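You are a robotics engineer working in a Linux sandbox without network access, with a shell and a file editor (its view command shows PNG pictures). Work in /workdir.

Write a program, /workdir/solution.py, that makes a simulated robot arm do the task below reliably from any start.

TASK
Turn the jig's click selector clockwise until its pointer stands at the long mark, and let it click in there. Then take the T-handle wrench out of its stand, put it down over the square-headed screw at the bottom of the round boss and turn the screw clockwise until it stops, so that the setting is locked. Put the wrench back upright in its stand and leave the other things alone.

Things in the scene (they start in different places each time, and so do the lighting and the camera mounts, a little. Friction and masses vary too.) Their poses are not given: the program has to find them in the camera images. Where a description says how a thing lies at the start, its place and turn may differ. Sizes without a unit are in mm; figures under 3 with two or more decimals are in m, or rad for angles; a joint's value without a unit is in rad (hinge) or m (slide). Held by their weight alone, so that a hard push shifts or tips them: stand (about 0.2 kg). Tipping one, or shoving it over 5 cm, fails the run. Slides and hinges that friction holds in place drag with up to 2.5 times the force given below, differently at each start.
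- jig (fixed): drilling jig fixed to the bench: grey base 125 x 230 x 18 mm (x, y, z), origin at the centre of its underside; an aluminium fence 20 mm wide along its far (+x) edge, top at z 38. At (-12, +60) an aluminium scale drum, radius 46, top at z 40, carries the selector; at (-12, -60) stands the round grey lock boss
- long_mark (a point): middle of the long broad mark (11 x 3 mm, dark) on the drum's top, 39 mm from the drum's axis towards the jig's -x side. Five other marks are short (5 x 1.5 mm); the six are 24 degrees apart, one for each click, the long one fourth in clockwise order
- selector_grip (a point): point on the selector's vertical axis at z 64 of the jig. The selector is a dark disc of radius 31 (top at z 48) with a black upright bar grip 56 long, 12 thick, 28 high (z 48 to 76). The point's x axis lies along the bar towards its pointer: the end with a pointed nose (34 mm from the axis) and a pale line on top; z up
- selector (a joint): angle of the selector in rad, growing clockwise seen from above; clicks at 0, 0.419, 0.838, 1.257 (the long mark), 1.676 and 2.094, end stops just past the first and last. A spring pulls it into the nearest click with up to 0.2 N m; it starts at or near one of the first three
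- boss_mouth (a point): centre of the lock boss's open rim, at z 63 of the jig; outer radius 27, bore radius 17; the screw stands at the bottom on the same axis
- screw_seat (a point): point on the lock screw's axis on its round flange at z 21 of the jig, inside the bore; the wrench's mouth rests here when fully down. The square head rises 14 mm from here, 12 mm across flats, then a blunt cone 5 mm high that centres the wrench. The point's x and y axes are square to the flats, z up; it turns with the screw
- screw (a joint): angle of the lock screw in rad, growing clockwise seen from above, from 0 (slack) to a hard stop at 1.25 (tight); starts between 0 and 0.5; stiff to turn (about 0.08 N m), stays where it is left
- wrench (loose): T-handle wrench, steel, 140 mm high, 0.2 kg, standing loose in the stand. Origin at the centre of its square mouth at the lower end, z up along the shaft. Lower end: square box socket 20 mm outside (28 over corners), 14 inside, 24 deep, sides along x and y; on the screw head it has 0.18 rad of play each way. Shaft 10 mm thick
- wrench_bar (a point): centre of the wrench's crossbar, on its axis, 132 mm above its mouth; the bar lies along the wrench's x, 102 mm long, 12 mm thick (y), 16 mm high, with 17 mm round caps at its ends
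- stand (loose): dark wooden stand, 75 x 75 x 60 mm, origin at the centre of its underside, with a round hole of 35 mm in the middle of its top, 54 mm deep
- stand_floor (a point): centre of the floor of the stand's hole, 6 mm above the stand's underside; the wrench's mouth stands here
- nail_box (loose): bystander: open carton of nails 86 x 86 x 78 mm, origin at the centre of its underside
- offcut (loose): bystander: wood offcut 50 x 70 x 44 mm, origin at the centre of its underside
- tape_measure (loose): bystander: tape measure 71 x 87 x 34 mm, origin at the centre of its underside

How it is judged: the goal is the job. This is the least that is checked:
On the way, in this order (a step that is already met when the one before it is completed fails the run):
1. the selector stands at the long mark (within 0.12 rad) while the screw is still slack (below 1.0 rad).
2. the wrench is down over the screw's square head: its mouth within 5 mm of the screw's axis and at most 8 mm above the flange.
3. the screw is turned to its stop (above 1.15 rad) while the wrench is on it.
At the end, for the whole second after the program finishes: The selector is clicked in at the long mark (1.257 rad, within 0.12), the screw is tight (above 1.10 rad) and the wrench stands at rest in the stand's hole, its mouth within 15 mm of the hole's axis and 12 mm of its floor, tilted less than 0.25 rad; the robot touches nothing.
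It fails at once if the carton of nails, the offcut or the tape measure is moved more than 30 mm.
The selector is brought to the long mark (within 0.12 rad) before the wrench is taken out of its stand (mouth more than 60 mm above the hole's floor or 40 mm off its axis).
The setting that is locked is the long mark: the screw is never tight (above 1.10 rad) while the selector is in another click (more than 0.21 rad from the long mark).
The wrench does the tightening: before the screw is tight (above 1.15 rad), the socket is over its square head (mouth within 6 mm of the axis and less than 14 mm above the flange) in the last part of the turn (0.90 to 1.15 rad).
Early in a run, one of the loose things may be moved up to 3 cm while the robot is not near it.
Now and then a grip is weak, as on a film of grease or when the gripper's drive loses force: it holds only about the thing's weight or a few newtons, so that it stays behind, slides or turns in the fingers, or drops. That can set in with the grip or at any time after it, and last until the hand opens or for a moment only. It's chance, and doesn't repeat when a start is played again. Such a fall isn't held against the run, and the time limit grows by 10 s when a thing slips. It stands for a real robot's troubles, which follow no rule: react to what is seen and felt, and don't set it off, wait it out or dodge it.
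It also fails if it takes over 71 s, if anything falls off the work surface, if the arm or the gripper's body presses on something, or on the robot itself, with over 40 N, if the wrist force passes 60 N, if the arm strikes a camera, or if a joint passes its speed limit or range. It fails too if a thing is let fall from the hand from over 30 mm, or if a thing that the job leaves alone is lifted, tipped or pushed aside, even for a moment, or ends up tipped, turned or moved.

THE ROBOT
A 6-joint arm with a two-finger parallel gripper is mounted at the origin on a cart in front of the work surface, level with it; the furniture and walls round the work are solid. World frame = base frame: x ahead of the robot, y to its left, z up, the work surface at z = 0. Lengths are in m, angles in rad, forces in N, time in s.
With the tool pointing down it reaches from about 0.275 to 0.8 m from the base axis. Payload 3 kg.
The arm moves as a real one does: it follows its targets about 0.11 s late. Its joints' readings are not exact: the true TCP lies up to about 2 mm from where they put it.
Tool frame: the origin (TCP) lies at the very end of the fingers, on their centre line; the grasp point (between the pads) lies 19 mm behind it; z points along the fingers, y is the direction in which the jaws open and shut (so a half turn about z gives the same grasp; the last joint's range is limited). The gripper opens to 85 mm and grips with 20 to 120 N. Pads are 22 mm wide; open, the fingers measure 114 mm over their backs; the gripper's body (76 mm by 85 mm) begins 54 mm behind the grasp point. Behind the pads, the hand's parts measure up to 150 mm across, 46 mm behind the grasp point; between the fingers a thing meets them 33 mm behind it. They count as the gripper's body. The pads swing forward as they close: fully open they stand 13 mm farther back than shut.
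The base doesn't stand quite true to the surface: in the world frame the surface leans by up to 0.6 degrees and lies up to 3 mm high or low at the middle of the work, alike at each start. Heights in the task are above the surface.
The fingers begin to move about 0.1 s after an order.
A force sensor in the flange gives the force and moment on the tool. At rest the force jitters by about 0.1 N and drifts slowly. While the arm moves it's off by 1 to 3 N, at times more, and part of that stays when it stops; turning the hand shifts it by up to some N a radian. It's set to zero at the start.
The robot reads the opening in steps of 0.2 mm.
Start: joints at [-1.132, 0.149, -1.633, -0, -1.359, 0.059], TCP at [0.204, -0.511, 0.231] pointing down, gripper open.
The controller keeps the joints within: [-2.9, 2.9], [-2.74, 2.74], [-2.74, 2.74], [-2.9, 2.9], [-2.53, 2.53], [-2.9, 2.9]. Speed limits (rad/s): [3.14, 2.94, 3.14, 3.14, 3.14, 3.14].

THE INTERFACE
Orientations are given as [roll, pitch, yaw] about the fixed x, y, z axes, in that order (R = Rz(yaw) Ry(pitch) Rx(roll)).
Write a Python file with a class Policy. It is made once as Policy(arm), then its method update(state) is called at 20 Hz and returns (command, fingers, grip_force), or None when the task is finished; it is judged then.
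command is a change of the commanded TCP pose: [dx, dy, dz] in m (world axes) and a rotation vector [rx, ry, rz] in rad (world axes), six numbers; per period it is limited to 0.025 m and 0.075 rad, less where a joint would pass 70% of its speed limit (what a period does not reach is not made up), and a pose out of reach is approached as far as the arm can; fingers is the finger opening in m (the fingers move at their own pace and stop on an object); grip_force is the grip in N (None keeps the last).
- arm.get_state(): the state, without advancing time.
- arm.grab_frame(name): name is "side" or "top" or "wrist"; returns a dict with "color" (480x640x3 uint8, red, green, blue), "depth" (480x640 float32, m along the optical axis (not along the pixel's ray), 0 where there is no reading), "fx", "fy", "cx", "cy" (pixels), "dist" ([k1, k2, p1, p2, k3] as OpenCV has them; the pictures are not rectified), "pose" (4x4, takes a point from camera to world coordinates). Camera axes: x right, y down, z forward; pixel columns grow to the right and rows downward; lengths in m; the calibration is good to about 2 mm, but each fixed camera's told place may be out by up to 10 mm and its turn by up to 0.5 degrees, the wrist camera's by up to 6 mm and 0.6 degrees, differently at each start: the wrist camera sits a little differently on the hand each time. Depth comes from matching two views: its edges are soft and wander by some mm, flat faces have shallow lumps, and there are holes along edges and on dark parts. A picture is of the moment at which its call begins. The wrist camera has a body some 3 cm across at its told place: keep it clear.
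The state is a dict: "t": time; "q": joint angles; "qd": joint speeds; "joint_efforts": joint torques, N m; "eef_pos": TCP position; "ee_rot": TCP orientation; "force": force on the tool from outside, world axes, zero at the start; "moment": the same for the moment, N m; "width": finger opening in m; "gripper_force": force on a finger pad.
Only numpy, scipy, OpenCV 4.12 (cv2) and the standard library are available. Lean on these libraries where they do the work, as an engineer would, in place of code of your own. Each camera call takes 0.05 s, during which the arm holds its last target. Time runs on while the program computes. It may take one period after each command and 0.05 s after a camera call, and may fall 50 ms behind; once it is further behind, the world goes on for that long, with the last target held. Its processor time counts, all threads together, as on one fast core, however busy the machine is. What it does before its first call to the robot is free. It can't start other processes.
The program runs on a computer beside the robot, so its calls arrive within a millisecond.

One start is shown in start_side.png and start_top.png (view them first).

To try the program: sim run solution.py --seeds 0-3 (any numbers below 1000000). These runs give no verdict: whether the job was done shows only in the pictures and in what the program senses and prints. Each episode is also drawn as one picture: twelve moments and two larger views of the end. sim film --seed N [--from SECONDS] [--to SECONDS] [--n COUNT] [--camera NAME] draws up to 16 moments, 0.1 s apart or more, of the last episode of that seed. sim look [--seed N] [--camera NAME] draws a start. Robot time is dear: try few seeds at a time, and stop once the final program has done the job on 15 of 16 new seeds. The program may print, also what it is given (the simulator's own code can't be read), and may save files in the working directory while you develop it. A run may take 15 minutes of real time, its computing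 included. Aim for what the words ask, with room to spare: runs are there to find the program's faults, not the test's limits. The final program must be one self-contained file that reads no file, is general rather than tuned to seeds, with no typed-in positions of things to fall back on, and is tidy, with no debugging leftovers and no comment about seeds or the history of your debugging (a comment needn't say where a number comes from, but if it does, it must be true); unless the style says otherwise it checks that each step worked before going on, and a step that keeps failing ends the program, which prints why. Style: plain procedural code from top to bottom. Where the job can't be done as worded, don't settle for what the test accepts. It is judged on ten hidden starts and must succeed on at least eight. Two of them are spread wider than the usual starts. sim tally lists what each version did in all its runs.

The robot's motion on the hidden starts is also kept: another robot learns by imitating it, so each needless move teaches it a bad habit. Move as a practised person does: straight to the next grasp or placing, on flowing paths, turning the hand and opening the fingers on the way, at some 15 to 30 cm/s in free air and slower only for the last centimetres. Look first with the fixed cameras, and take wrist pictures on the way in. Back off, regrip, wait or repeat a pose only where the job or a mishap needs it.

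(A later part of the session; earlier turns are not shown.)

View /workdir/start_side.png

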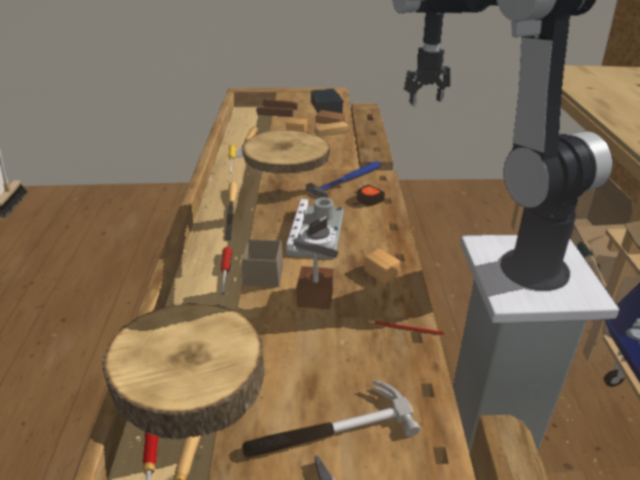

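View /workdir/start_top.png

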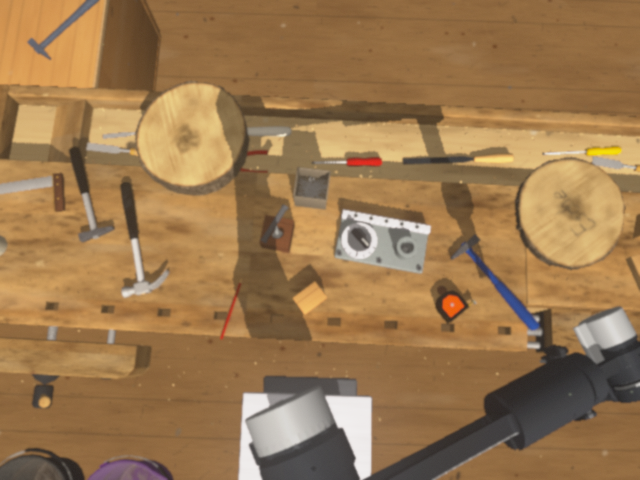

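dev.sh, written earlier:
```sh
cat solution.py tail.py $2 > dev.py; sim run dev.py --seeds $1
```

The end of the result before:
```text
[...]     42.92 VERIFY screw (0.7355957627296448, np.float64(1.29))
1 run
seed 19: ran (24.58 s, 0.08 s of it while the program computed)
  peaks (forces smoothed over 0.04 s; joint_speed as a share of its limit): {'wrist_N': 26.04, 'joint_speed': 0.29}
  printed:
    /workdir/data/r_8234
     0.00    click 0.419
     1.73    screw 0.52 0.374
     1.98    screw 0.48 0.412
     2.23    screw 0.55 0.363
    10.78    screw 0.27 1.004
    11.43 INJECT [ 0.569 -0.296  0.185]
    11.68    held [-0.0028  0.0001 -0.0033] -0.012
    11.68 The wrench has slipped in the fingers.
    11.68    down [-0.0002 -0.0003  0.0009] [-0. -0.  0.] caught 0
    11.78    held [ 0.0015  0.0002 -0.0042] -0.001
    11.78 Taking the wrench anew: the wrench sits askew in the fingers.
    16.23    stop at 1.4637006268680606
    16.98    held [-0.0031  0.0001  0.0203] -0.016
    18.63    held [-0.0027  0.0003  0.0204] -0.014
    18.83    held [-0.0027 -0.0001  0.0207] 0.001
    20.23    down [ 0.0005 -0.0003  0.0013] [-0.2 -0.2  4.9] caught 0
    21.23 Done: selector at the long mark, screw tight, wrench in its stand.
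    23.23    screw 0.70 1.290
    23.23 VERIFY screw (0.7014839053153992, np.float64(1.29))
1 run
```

```bash
cd /workdir && cat -n solution.py | sed -n 1,480p
```

```bash
cd /workdir && cat -n solution.py | sed -n 481,1000p
```

```bash
cd /workdir && cat dev.sh tail.py i3.py ver.py ed.py; sim tally | tail -30
```

```text
     1	"""Set the jig's selector to the long mark, lock it with the wrench, put the wrench back."""
     2	import itertools
     3	from types import SimpleNamespace
     4	
     5	import cv2
     6	import numpy as np
     7	from scipy.optimize import least_squares
     8	from scipy.spatial.transform import Rotation
     9	
    10	cv2.setNumThreads(1)
    11	
    12	# Shapes (m, rad).
    13	DRUM = np.array([-0.012, 0.060, 0.040])     # centre of the drum's top, in the jig
    14	BOSS = np.array([-0.012, -0.060, 0.063])    # centre of the boss's rim, in the jig
    15	CLICK, LONG_MARK, SCREW_STOP, PLAY = 0.419, 1.257, 1.25, 0.18
    16	BORE_DEPTH, HOLE_DEPTH = 0.042, 0.054
    17	BAR_HEIGHT = 0.132                          # crossbar's centre above the wrench's mouth
    18	PAD_CENTRE = 0.019                          # grasp point behind the TCP
    19	SENSOR = np.array([0.0, 0.0, 0.19])         # the force sensor, in the hand
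    20	OPEN_TIPS = np.array([0.011, 0.0, 0.0175])  # in the hand: between the open pads' tips, on the camera's side
    21	FLANK_OFFSET = 0.0039                       # from a pad's face to the middle of its grey flank
    22	UP = np.array([0.0, 0.0, 1.0])
    23	MOUTH_IN_HAND = (PAD_CENTRE - BAR_HEIGHT) * UP
    24	
    25	# The patch of bench that is searched, and the cell sizes of its maps.
    26	AREA_MIN, AREA_MAX = np.array([0.25, -0.55]), np.array([0.85, 0.55])
    27	CELL, FINE_CELL = 0.005, 0.0025
    28	
    29	# Motion.
    30	HALF_PERIOD = 0.025
    31	BLEND = np.hanning(20)[1:-1] / np.hanning(20).sum()
    32	FAST, MEDIUM, SLOW, TURN_RATE = 0.27, 0.17, 0.11, 1.25
    33	WRIST_RANGE = 2.75                          # how far the last joint may be turned
    34	OPEN = 0.042
    35	SELECTOR_GRIP, WRENCH_GRIP = 40.0, 80.0
    36	CARRY = 0.038                               # the mouth's clearance over the boss and the stand
    37	
    38	
    39	class Failure(Exception):
    40	    """A step keeps failing: the program ends."""
    41	
    42	
    43	class Mishap(Exception):
    44	    """The wrench is out of the hand and has to be taken anew."""
    45	
    46	
    47	# ---------------------------------------------------------------- geometry
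    48	
    49	def rot_z(angle):
    50	    return Rotation.from_euler("z", angle).as_matrix()
    51	
    52	
    53	def heading(angle):
    54	    return np.array([np.cos(angle), np.sin(angle), 0.0])
    55	
    56	
    57	def nearest(angle, period, to):
    58	    """The one of angle + k * period that is nearest to `to`."""
    59	    return angle + period * np.round((to - angle) / period)
    60	
    61	
    62	def pose(position, yaw, pitch=0.0, roll=0.0):
    63	    """A hand pose. The hand's frame is the tool's turned over, so its z runs up the fingers; yaw is unwrapped."""
    64	    return np.r_[position, yaw, pitch, roll]
    65	
    66	
    67	def attitude(p):
    68	    return Rotation.from_euler("ZYX", p[3:])
    69	
    70	
    71	def hand_frame(state):
    72	    frame = np.eye(4)
    73	    frame[:3, :3] = Rotation.from_euler("xyz", state["ee_rot"]).as_matrix() * [1, -1, -1]
    74	    frame[:3, 3] = state["eef_pos"]
    75	    return frame
    76	
    77	
    78	def pick_yaw(yaw, period, place, prefer, sweep=0.0):
    79	    """Of the equivalent yaws, the one nearest `prefer` that leaves the last joint room to turn `sweep` clockwise."""
    80	    bearing = np.arctan2(place[1], place[0])
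    81	    options = nearest(yaw, period, bearing) + period * np.arange(-2, 3)
    82	    options = options[(options < bearing + WRIST_RANGE) & (options - sweep > bearing - WRIST_RANGE)]
    83	    return options[np.argmin(abs(options - prefer))] if len(options) else nearest(yaw, period, bearing + sweep / 2)
    84	
    85	
    86	def unit(vector):
    87	    return vector / np.linalg.norm(vector)
    88	
    89	
    90	def limit(vector, length):
    91	    return vector * min(1.0, length / max(np.linalg.norm(vector), 1e-12))
    92	
    93	
    94	def excess(vector, threshold):
    95	    """The part of a vector that lies beyond a dead band."""
    96	    return vector - limit(vector, threshold)
    97	
    98	
    99	def box(x, y, length, width):
   100	    """Signed distance to a rectangle."""
   101	    return np.maximum(abs(x) - length / 2, abs(y) - width / 2)
   102	
   103	
   104	# ---------------------------------------------------------------- pictures
   105	
   106	def intrinsics(frame):
   107	    return np.array([[frame["fx"], 0, frame["cx"]], [0, frame["fy"], frame["cy"]], [0, 0, 1]])
   108	
   109	
   110	def point_cloud(frame, step=1):
   111	    v, u = np.array(np.nonzero(frame["depth"][::step, ::step])) * step
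   112	    rays = cv2.undistortPoints(np.c_[u, v].astype(np.float32)[:, None], intrinsics(frame),
   113	                               np.asarray(frame["dist"], float))[:, 0]
   114	    points = np.c_[rays, np.ones(len(rays))] * frame["depth"][v, u, None]
   115	    return points @ frame["pose"][:3, :3].T + frame["pose"][:3, 3], frame["color"][v, u]
   116	
   117	
   118	def plan_view(frame, centre, reach, cell):
   119	    """Resample a picture on the level plane through `centre`: colour, and height above that plane."""
   120	    n = round(reach / cell)
   121	    eye = frame["pose"][:3, 3]
   122	    to_camera = frame["pose"][:3, :3].T @ np.c_[[cell, 0, 0], [0, cell, 0], centre - eye - [n * cell, n * cell, 0]]
   123	    maps = cv2.initUndistortRectifyMap(intrinsics(frame), np.asarray(frame["dist"], float), np.linalg.inv(to_camera),
   124	                                       np.eye(3), (2 * n + 1, 2 * n + 1), cv2.CV_32FC1)
   125	    colour = cv2.remap(frame["color"], *maps, cv2.INTER_LINEAR).astype(np.float32)
   126	    depth = cv2.remap(frame["depth"], *maps, cv2.INTER_NEAREST)
   127	    k = np.arange(2 * n + 1)
   128	    plane_depth = to_camera[2, 0] * k + to_camera[2, 1] * k[:, None] + to_camera[2, 2]
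   129	    return colour, np.where(depth > 0, (1 - depth / plane_depth) * (eye[2] - centre[2]), np.nan)
   130	
   131	
   132	def brighter(colour, sigma):
   133	    """Evidence, from -1 to 1, that a pixel is brighter than its surroundings, in light or shadow."""
   134	    light = np.log(colour.mean(2) + 8)
   135	    return np.tanh((cv2.GaussianBlur(light, (0, 0), 0.7) - cv2.GaussianBlur(light, (0, 0), sigma)) / 0.08)
   136	
   137	
   138	def level(height):
   139	    """Evidence that a pixel lies on the plane (1) or below it (-1); 0 where hidden or unread."""
   140	    return np.where(height < 0.012, np.clip(2 + height / 0.004, -1, 1), 0.0)
   141	
   142	
   143	def vertex(scores):
   144	    """Offset of the peak of the parabola through three scores."""
   145	    return np.clip((scores[2] - scores[0]) / max(2 * (2 * scores[1] - scores[0] - scores[2]), 1e-9), -1, 1)
   146	
   147	
   148	def match(evidence, cell, shape, reach, band, angles=(0.0,)):
   149	    """Fit an outline, given as a signed distance, to a plan view: score, shift and angle."""
   150	    n = int((reach + 2 * band) / cell)
   151	    x, y = np.meshgrid(*2 * [np.arange(-n, n + 1, dtype=np.float32) * cell])
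   152	    scores, shifts = [], []
   153	    for angle in angles:
   154	        c, s = np.float32([np.cos(angle), np.sin(angle)])
   155	        distance = shape(c * x + s * y, c * y - s * x) / band
   156	        template = np.float32(-distance * np.exp(-distance ** 2))
   157	        response = cv2.matchTemplate(np.float32(evidence), template / abs(template).sum(), cv2.TM_CCORR)
   158	        _, score, _, (u, v) = cv2.minMaxLoc(response[1:-1, 1:-1])
   159	        peak = np.array([u + vertex(response[v + 1, u:u + 3]), v + vertex(response[v:v + 3, u + 1])])
   160	        scores.append(score)
   161	        shifts.append(np.r_[(peak + 1 - np.array(response.shape[::-1]) // 2) * cell, 0.0])
   162	    best = int(np.argmax(scores))
   163	    angle = angles[best]
   164	    if 0 < best < len(angles) - 1:
   165	        angle += vertex(scores[best - 1:best + 2]) * (angles[1] - angles[0])
   166	    return scores[best], shifts[best], angle
   167	
   168	
   169	def distance_map(view, cell, shift):
   170	    """Each pixel's distance from the point `shift` off the middle of a plan view."""
   171	    k = (np.arange(len(view)) - len(view) // 2) * cell
   172	    return np.hypot(k - shift[0], k[:, None] - shift[1])
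   173	
   174	
   175	def lift_to(frame, point, rise):
   176	    """Slide a point along its line of sight until it is `rise` higher."""
   177	    eye = frame["pose"][:3, 3]
   178	    return eye + (point - eye) * (1 - rise / (eye[2] - point[2]))
   179	
   180	
   181	# ---------------------------------------------------------------- top camera
   182	
   183	def bench_plane(points):
   184	    """The bench's surface as z = a x + b y + c, or None if too little of it is among the points."""
   185	    low = points[abs(points[:, 2]) < 0.03]
   186	    low = low[::len(low) // 4000 + 1]
   187	    if len(low) < 200:
   188	        return None
   189	    design = np.c_[low[:, :2], np.ones(len(low))]
   190	    plane = np.array([0.0, 0.0, np.median(low[:, 2])])
   191	    for tolerance in (0.010, 0.006, 0.003):
   192	        flat = abs(design @ plane - low[:, 2]) < tolerance
   193	        plane = np.linalg.lstsq(design[flat], low[flat, 2], rcond=None)[0]
   194	    return plane
   195	
   196	
   197	def survey(frame):
   198	    """Points over the bench, their heights above its surface, and their colours."""
   199	    points, colours = point_cloud(frame)
   200	    inside = np.all((points[:, :2] > AREA_MIN) & (points[:, :2] < AREA_MAX), 1) & (abs(points[:, 2] - 0.08) < 0.12)
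   201	    points, colours = points[inside], colours[inside]
   202	    plane = bench_plane(points)
   203	    if plane is None:
   204	        raise Failure("the bench is not to be seen")
   205	    return points, points[:, 2] - points[:, :2] @ plane[:2] - plane[2], colours
   206	
   207	
   208	def is_grey(colours):
   209	    return cv2.cvtColor(colours[None], cv2.COLOR_RGB2HSV)[0, :, 1] < 65
   210	
   211	
   212	def cell_means(points, values, cell=CELL):
   213	    """Average values over the cells of a map of the bench."""
   214	    shape = np.round((AREA_MAX - AREA_MIN) / cell).astype(int) + 1
   215	    cells = np.ravel_multi_index(np.round((points[:, :2] - AREA_MIN) / cell).astype(int).T, shape)
   216	    count = np.maximum(np.bincount(cells, minlength=shape.prod()), 1)
   217	    return np.float32(np.bincount(cells, values, shape.prod()) / count).reshape(shape)
   218	
   219	
   220	def jig_relief(x, y, margin=0.0):
   221	    """Height of the jig, with the selector at the long mark and each part grown by a margin."""
   222	    from_drum, from_boss = np.hypot(x - DRUM[0], y - DRUM[1]), np.hypot(x - BOSS[0], y - BOSS[1])
   223	    parts = ((box(x - DRUM[0] + 0.003, y - DRUM[1], 0.062, 0.012), 0.076), (from_boss - 0.027, 0.063),
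   224	             (from_drum - 0.031, 0.048), (from_drum - 0.046, 0.040), (box(x - 0.0525, y, 0.020, 0.230), 0.038),
   225	             (box(x, y, 0.125, 0.230), 0.018))
   226	    return np.select([distance < margin for distance, _ in parts], [top for _, top in parts])
   227	
   228	
   229	def find_jig(points, heights, colours):
   230	    """Rough position and yaw of the jig from its relief and its grey colour, or None."""
   231	    scene = np.dstack([cell_means(points, np.clip(heights, 0, 0.055)), cell_means(points, 0.02 * is_grey(colours))])
   232	    x, y = np.mgrid[-28:29, -28:29] * CELL
   233	
   234	    def fit(yaw):
   235	        relief = jig_relief(np.cos(yaw) * x + np.sin(yaw) * y, np.cos(yaw) * y - np.sin(yaw) * x)
   236	        template = cv2.GaussianBlur(np.float32(np.dstack([np.minimum(relief, 0.055), 0.02 * (relief > 0)])), (0, 0), 0.8)
   237	        _, score, _, (j, i) = cv2.minMaxLoc(cv2.matchTemplate(scene, template, cv2.TM_CCOEFF_NORMED))
   238	        return score, i, j, yaw
   239	
   240	    rough = max(fit(yaw) for yaw in np.arange(-np.pi, np.pi, np.pi / 12))[3]
   241	    score, i, j, yaw = max(fit(rough + d) for d in np.linspace(-0.12, 0.12, 7))
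   242	    return (np.r_[AREA_MIN + (np.array([i, j]) + 28) * CELL, 0.0], yaw) if score > 0.65 else None
   243	
   244	
   245	def guess_click(frame, drum, jig_yaw):
   246	    """Which of the first three clicks the selector seems to be in, from its grip's relief and pale line."""
   247	    colour, height = plan_view(frame, drum + 0.036 * UP, 0.054, 0.0015)
   248	    raised = np.nan_to_num(np.clip((height - np.nanpercentile(height[22:-22, 22:-22], 70)) / 0.005, -1, 1))
   249	    pale = brighter(colour, 3)
   250	
   251	    def score(click):
   252	        yaw = [jig_yaw + np.pi + LONG_MARK - click]
   253	        return (match(raised, 0.0015, lambda x, y: box(x, y, 0.056, 0.014), 0.028, 0.004, yaw)[0]
   254	                + match(pale, 0.0015, lambda x, y: box(x - 0.017, y, 0.022, 0.005), 0.032, 0.0025, yaw)[0])
   255	
   256	    return max(CLICK * np.arange(3), key=score)
   257	
   258	
   259	def find_standing_bar(points, heights, hand):
   260	    """Rough centre and yaw of the upright wrench's crossbar, or None."""
   261	    high = points[(abs(heights - 0.137) < 0.028) & (np.linalg.norm(points[:, :2] - hand[:2], axis=1) > 0.15)]
   262	    cells = np.round((high[:, :2] - AREA_MIN) / CELL).astype(int)
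   263	    count, labels = cv2.connectedComponents(cv2.dilate(np.uint8(cell_means(high, high[:, 2]) > 0), np.ones((5, 5))))
   264	    for blob in sorted((high[labels[tuple(cells.T)] == k, :2] for k in range(1, count)), key=len, reverse=True):
   265	        if len(blob) >= 10:
   266	            axes = np.linalg.svd(blob - blob.mean(0), full_matrices=False)[2]
   267	            length, width = np.ptp(blob @ axes.T, axis=0)
   268	            if 0.04 < length < 0.13 and width < 0.04:
   269	                return np.r_[blob.mean(0), 0.138], np.arctan2(axes[0, 1], axes[0, 0])
   270	    return None
   271	
   272	
   273	# ---------------------------------------------------------------- wrist camera
   274	
   275	def find_ring(frame, guess, shape, inner, outer):
   276	    """Centre of a pale, raised ring near `guess` and the uncertainty of it, or None."""
   277	    def on_ring(height, cell, shift):
   278	        return height[abs(distance_map(height, cell, shift) - (inner + outer) / 2) < (outer - inner) / 2 - 0.003]
   279	
   280	    _, height = plan_view(frame, guess, outer + 0.03, 0.001)
   281	    raised = np.where(height < 0.045, np.clip((height + 0.011) / 0.004, -1, 1), 0.0)
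   282	    _, shift, _ = match(raised, 0.001, lambda x, y: np.hypot(x, y) - outer, outer, 0.003)
   283	    heights = on_ring(height, 0.001, shift)
   284	    if np.mean(abs(heights) < 0.012) < 0.6:
   285	        return None
   286	    centre = lift_to(frame, guess + shift, np.median(heights[abs(heights) < 0.012]))
   287	
   288	    # The colour edge is finer, unless in deep shadow; plain contrast finds its middle even when motion smears it.
   289	    colour, height = plan_view(frame, centre, outer + 0.011, 0.0005)
   290	    score = match(brighter(colour, 4), 0.0005, shape, outer, 0.0015)[0]
   291	    light = colour.mean(2) + 8
   292	    _, shift, _ = match(light / cv2.GaussianBlur(light, (0, 0), 10) - 1, 0.0005, shape, outer, 0.0023)
   293	    shift, noise = (shift, 0.0003) if score > 0.4 else (np.zeros(3), 0.0015)
   294	    print("   ring %.3f score %.2f cover %.2f" % (outer, score, np.mean(abs(on_ring(height, 0.0005, shift)) < 0.003)), (centre + shift).round(4), shift.round(4))
   295	    return (centre + shift, noise) if np.mean(abs(on_ring(height, 0.0005, shift)) < 0.003) > 0.75 else None
   296	
   297	
   298	def find_drum(frame, guess):
   299	    """The drum's top shows as a pale ring, whose inner edge the raised disc hides on the far side."""
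   300	    hidden = guess - lift_to(frame, guess, 0.008)
   301	
   302	    def shape(x, y):
   303	        radius = np.hypot(x, y)
   304	        return np.maximum(radius - 0.046, 0.031 - np.minimum(radius, np.hypot(x - hidden[0], y - hidden[1])))
   305	
   306	    return find_ring(frame, guess, shape, 0.031, 0.046)
   307	
   308	
   309	def find_boss(frame, guess):
   310	    return find_ring(frame, guess, lambda x, y: 0.017 - np.hypot(x, y), 0.017, 0.027)
   311	
   312	
   313	def read_selector(frame, drum, jig_yaw):
   314	    """The selector's angle, or None."""
   315	    _, height = plan_view(frame, drum + 0.036 * UP, 0.046, 0.001)
   316	    zero = jig_yaw + np.pi + LONG_MARK
   317	    score, _, yaw = match(level(height), 0.001, lambda x, y: box(x - 0.002, y, 0.060, 0.012), 0.033, 0.004,
   318	                          zero - np.arange(-0.2, 2.35, 0.1))
   319	    print("   selector %.2f %.3f" % (score, zero - yaw))
   320	    return zero - yaw if score > 0.5 else None
   321	
   322	
   323	def read_screw(frame, boss, jig_yaw):
   324	    """Score and angle of the screw's bright square head; the score is 0 if the rim hides part of it."""
   325	    head = boss - 0.028 * UP
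   326	    sight = frame["pose"][:3, 3] - head
   327	    if np.hypot(*sight[:2]) > 0.33 * sight[2]:
   328	        return 0.0, 0.0
   329	    colour, _ = plan_view(frame, head, 0.014, 0.00025)
   330	    score, _, yaw = match(brighter(colour, 8), 0.00025, lambda x, y: box(x, y, 0.012, 0.012), 0.0085, 0.001,
   331	                          jig_yaw - np.arange(-0.15, 1.41, 0.12))
   332	    print("   screw %.2f %.3f" % (score, jig_yaw - yaw))
   333	    return score, jig_yaw - yaw
   334	
   335	
   336	def find_hole(frame, guess):
   337	    """Centre of the stand's top near `guess`, or None."""
   338	    def shape(x, y):
   339	        return np.maximum(box(x, y, 0.075, 0.075), 0.0175 - np.hypot(x, y))
   340	
   341	    centre, angles = guess, np.arange(12) * np.pi / 24
   342	    for cell, search in ((0.002, 0.045), (0.001, 0.005)):
   343	        _, height = plan_view(frame, centre, 0.062 + search, cell)
   344	        score, shift, yaw = match(level(height), cell, shape, 0.054, 0.004, angles)
   345	        top = height[(distance_map(height, cell, shift) < 0.036) & (abs(height) < 0.008)]
   346	        if len(top) < 50:
   347	            return None
   348	        centre = lift_to(frame, centre + shift, np.median(top))
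   349	        angles = yaw + np.linspace(-0.08, 0.08, 5)
   350	    print("   hole score %.2f yaw %.3f" % (score, yaw), centre.round(4))
   351	    return centre if score > 0.5 else None
   352	
   353	
   354	def fit_bar(points):
   355	    """Fit the crossbar's top: a point on the bar's axis, its direction, and its two ends along it; or None."""
   356	    shank = points
   357	    for tolerance in (0.012, 0.006, 0.006):
   358	        if len(shank) < 60:
   359	            return None
   360	        along, origin = cv2.fitLine(np.float32(shank[::len(shank) // 400 + 1]), cv2.DIST_L1, 0, 0.01, 0.01).reshape(2, 3)
   361	        along = np.float64(along) * np.copysign(1.0, along[0])
   362	        ridge = points[np.linalg.norm(np.cross(points - origin, along), axis=1) < tolerance]
   363	        if len(ridge) < 60:
   364	            return None
   365	        station = (ridge - origin) @ along
   366	        ends = np.percentile(station, [0.5, 99.5]) + [-0.0005, 0.0005]
   367	        shank = ridge[(station > ends[0] + 0.007) & (station < ends[1] - 0.007)]
   368	    return origin - 0.0075 * unit(UP - along * along[2]), along, ends
   369	
   370	
   371	def find_bar(frame, guess):
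   372	    """Centre and direction of the standing wrench's crossbar near `guess`, or None."""
   373	    points, _ = point_cloud(frame, 2)
   374	    offset = points - guess
   375	    below_hand = (points - frame["hand"][:3, 3]) @ frame["hand"][:3, 2] < -0.004
   376	    found = fit_bar(points[below_hand & (np.hypot(*offset[:, :2].T) < 0.11) & (abs(offset[:, 2] - 0.012) < 0.04)])
   377	    if found is not None: print("   bar", (found[0] + found[1] * found[2].mean()).round(4), found[1].round(3), np.ptp(found[2]).round(4))
   378	    if found is None or not 0.05 < np.ptp(found[2]) < 0.11:
   379	        return None
   380	    origin, along, ends = found
   381	    if np.ptp(ends) > 0.097:
   382	        return origin + along * ends.mean(), along
   383	    # A finger hides one end, so the end on the camera's side has to tell.
   384	    return origin + along * (ends[1] - 0.051 if along @ frame["hand"][:3, 0] > 0 else ends[0] + 0.051), along
   385	
   386	
   387	def find_held_bar(frame):
   388	    """The crossbar's centre and pitch in the hand's frame, from its end under the camera; or None."""
   389	    points, _ = point_cloud(dict(frame, pose=np.linalg.solve(frame["hand"], frame["pose"])), 2)
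   390	    x, y, z = points.T
   391	    found = fit_bar(points[(abs(y) < 0.0025) & (x > -0.018) & (x < 0.1) & (z > -0.03) & (z < 0.06)])
   392	    if found is None:
   393	        return None
   394	    origin, along, ends = found
   395	    print("   held", (origin + along * (ends[1] - 0.051)).round(4), "%.3f" % -np.arcsin(along[2]))
   396	    return (origin + along * (ends[1] - 0.051)) * [1, 0, 1], -np.arcsin(along[2])
   397	
   398	
   399	def find_fingertips(frame, width):
   400	    """The point midway between the tips of the open pads' grey flanks, in the camera's frame, or None."""
   401	    view = dict(frame, pose=np.eye(4)[[1, 2, 0, 3]] @ np.linalg.solve(frame["hand"], frame["pose"]))
   402	    cell, flanks, tips = 0.00025, [], []
   403	    for side in (-1, 1):
   404	        guess = np.array([side * (width / 2 + FLANK_OFFSET), 0.036, OPEN_TIPS[0]])
   405	        colour, _ = plan_view(view, guess, 0.019, cell)
   406	        score, shift, _ = match(brighter(colour, 10), cell, lambda x, y: abs(x) - 0.0025, 0.006, 0.001)
   407	        if score < 0.5:
   408	            return None
   409	        flanks.append(guess[0] + shift[0])
   410	        # The flank ends where its grey gives way to the colour of wood.
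   411	        strip = plan_view(view, np.array([flanks[-1], 0.02, OPEN_TIPS[0]]), 64 * cell, cell)[0][:, 60:69].mean(1)
   412	        step = np.convolve((strip[:, 0] - strip[:, 2]) / (strip.sum(1) + 20), [-1, -1, -1, 0, 1, 1, 1], "same")[3:-3]
   413	        tips.append((step.max(), 0.02 + (np.argmax(step) - 61) * cell))
   414	    scale = (width + 2 * FLANK_OFFSET) / (flanks[1] - flanks[0])
   415	    if abs(scale - 1) > 0.12 or max(tips)[0] < 0.2:
   416	        return None
   417	    return scale * np.linalg.solve(view["pose"], [np.mean(flanks), max(tips)[1], OPEN_TIPS[0], 1.0])[:3]
   418	
   419	
   420	def wrench_surface(points):
   421	    """Signed distance to the wrench, of points in its own frame."""
   422	    x, y, z = points.T
   423	    shaft = np.maximum(np.hypot(x, y) - 0.005, abs(z - 0.075) - 0.057)
   424	    bar = np.maximum(np.hypot(1.2 * y, z - BAR_HEIGHT) - 0.008, abs(x) - 0.051)
   425	    socket = np.maximum(box(x, y, 0.02, 0.02), abs(z - 0.014) - 0.014)
   426	    return np.minimum(np.minimum(shaft, bar), socket)
   427	
   428	
   429	def fit_wrench(points, mouth, rotation):
   430	    """Fit the wrench to points on it from a rough pose: its mouth, its rotation, and the points that fit."""
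   431	    middle = mouth + 0.075 * rotation.apply(UP)
   432	    sample = points[::len(points) // 500 + 1]
   433	
   434	    def in_wrench(change, which):
   435	        return (Rotation.from_rotvec(change[3:]) * rotation).inv().apply(which - middle - change[:3]) + 0.075 * UP
   436	
   437	    def misfit(change):
   438	        return np.r_[wrench_surface(in_wrench(change, sample)), change * [0.2, 0.2, 0.2, 0.01, 0.01, 0.01]]
   439	
   440	    change = least_squares(misfit, np.zeros(6), loss="soft_l1", f_scale=0.0005, x_scale=[1, 1, 1, 15, 15, 15],
   441	                           max_nfev=25).x
   442	    turned, local = Rotation.from_rotvec(change[3:]) * rotation, in_wrench(change, points)
   443	    return middle + change[:3] - 0.075 * turned.apply(UP), turned, local[abs(wrench_surface(local)) < 0.003]
   444	
   445	
   446	def find_fallen_wrench(bot, points, heights, colours):
   447	    """Mouth and rotation of the wrench where it lies, on the bench or against something; or None."""
   448	    in_jig = (points - bot.drum) @ rot_z(bot.jig_yaw) + DRUM
   449	    jig = jig_relief(in_jig[:, 0], in_jig[:, 1], 0.004)
   450	    steel = is_grey(colours) & (heights > jig + 0.004) & (heights < 0.11)
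   451	    evidence = cell_means(points, np.where(steel, 1.0, -1.0), FINE_CELL)
   452	
   453	    def outline(x, y):
   454	        return np.minimum(np.minimum(box(x, y, 0.13, 0.010), box(x - 0.057, y, 0.016, 0.102)),
   455	                          box(x + 0.061, y, 0.028, 0.02))
   456	
   457	    middle = AREA_MIN + np.array(evidence.shape) // 2 * FINE_CELL
   458	    score, shift, yaw = match(evidence.T, FINE_CELL, outline, 0.085, 0.007, np.arange(48) * np.pi / 24)
   459	    local = (points[steel] - np.r_[middle, 0.0] - shift) @ rot_z(yaw)
   460	    near = outline(local[:, 0], local[:, 1]) < 0.012
   461	    print("   fallen", score, middle + shift[:2], yaw, near.sum())
   462	    if near.sum() < 100:
   463	        return None
   464	    seen, local = points[steel][near], local[near]
   465	    slope_x, slope_y, z = np.linalg.lstsq(np.c_[local[:, :2], np.ones(len(local))], local[:, 2], rcond=None)[0]
   466	    centre = np.r_[middle + shift[:2], z - 0.005]
   467	    lying = (Rotation.from_euler("ZYX", [yaw, -np.arctan(slope_x), np.arctan(slope_y)])
   468	             * Rotation.from_matrix([[0, 0, 1], [1, 0, 0], [0, 1, 0]]))
   469	
   470	    mouth, rotation, fitting = fit_wrench(seen, centre - 0.075 * lying.apply(UP), lying)
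   471	    print("   fit", len(fitting) / len(seen), np.ptp(fitting, axis=0))
   472	    if len(fitting) < 0.78 * len(seen) or np.ptp(fitting[:, 0]) < 0.06 or np.ptp(fitting[:, 2]) < 0.09:
   473	        return None
   474	    return mouth, rotation
   475	
   476	
   477	def find_held_shaft(frame, mouth, rotation):
   478	    """Refine the pose, in the hand's frame, of a wrench that is held by its shaft."""
   479	    points, _ = point_cloud(dict(frame, pose=np.linalg.solve(frame["hand"], frame["pose"])), 3)
   480	    on_fingers = (abs(points[:, 0]) < 0.015 + 0.2 * np.maximum(points[:, 2] - 0.02, 0)) & (points[:, 2] > -0.004)
```

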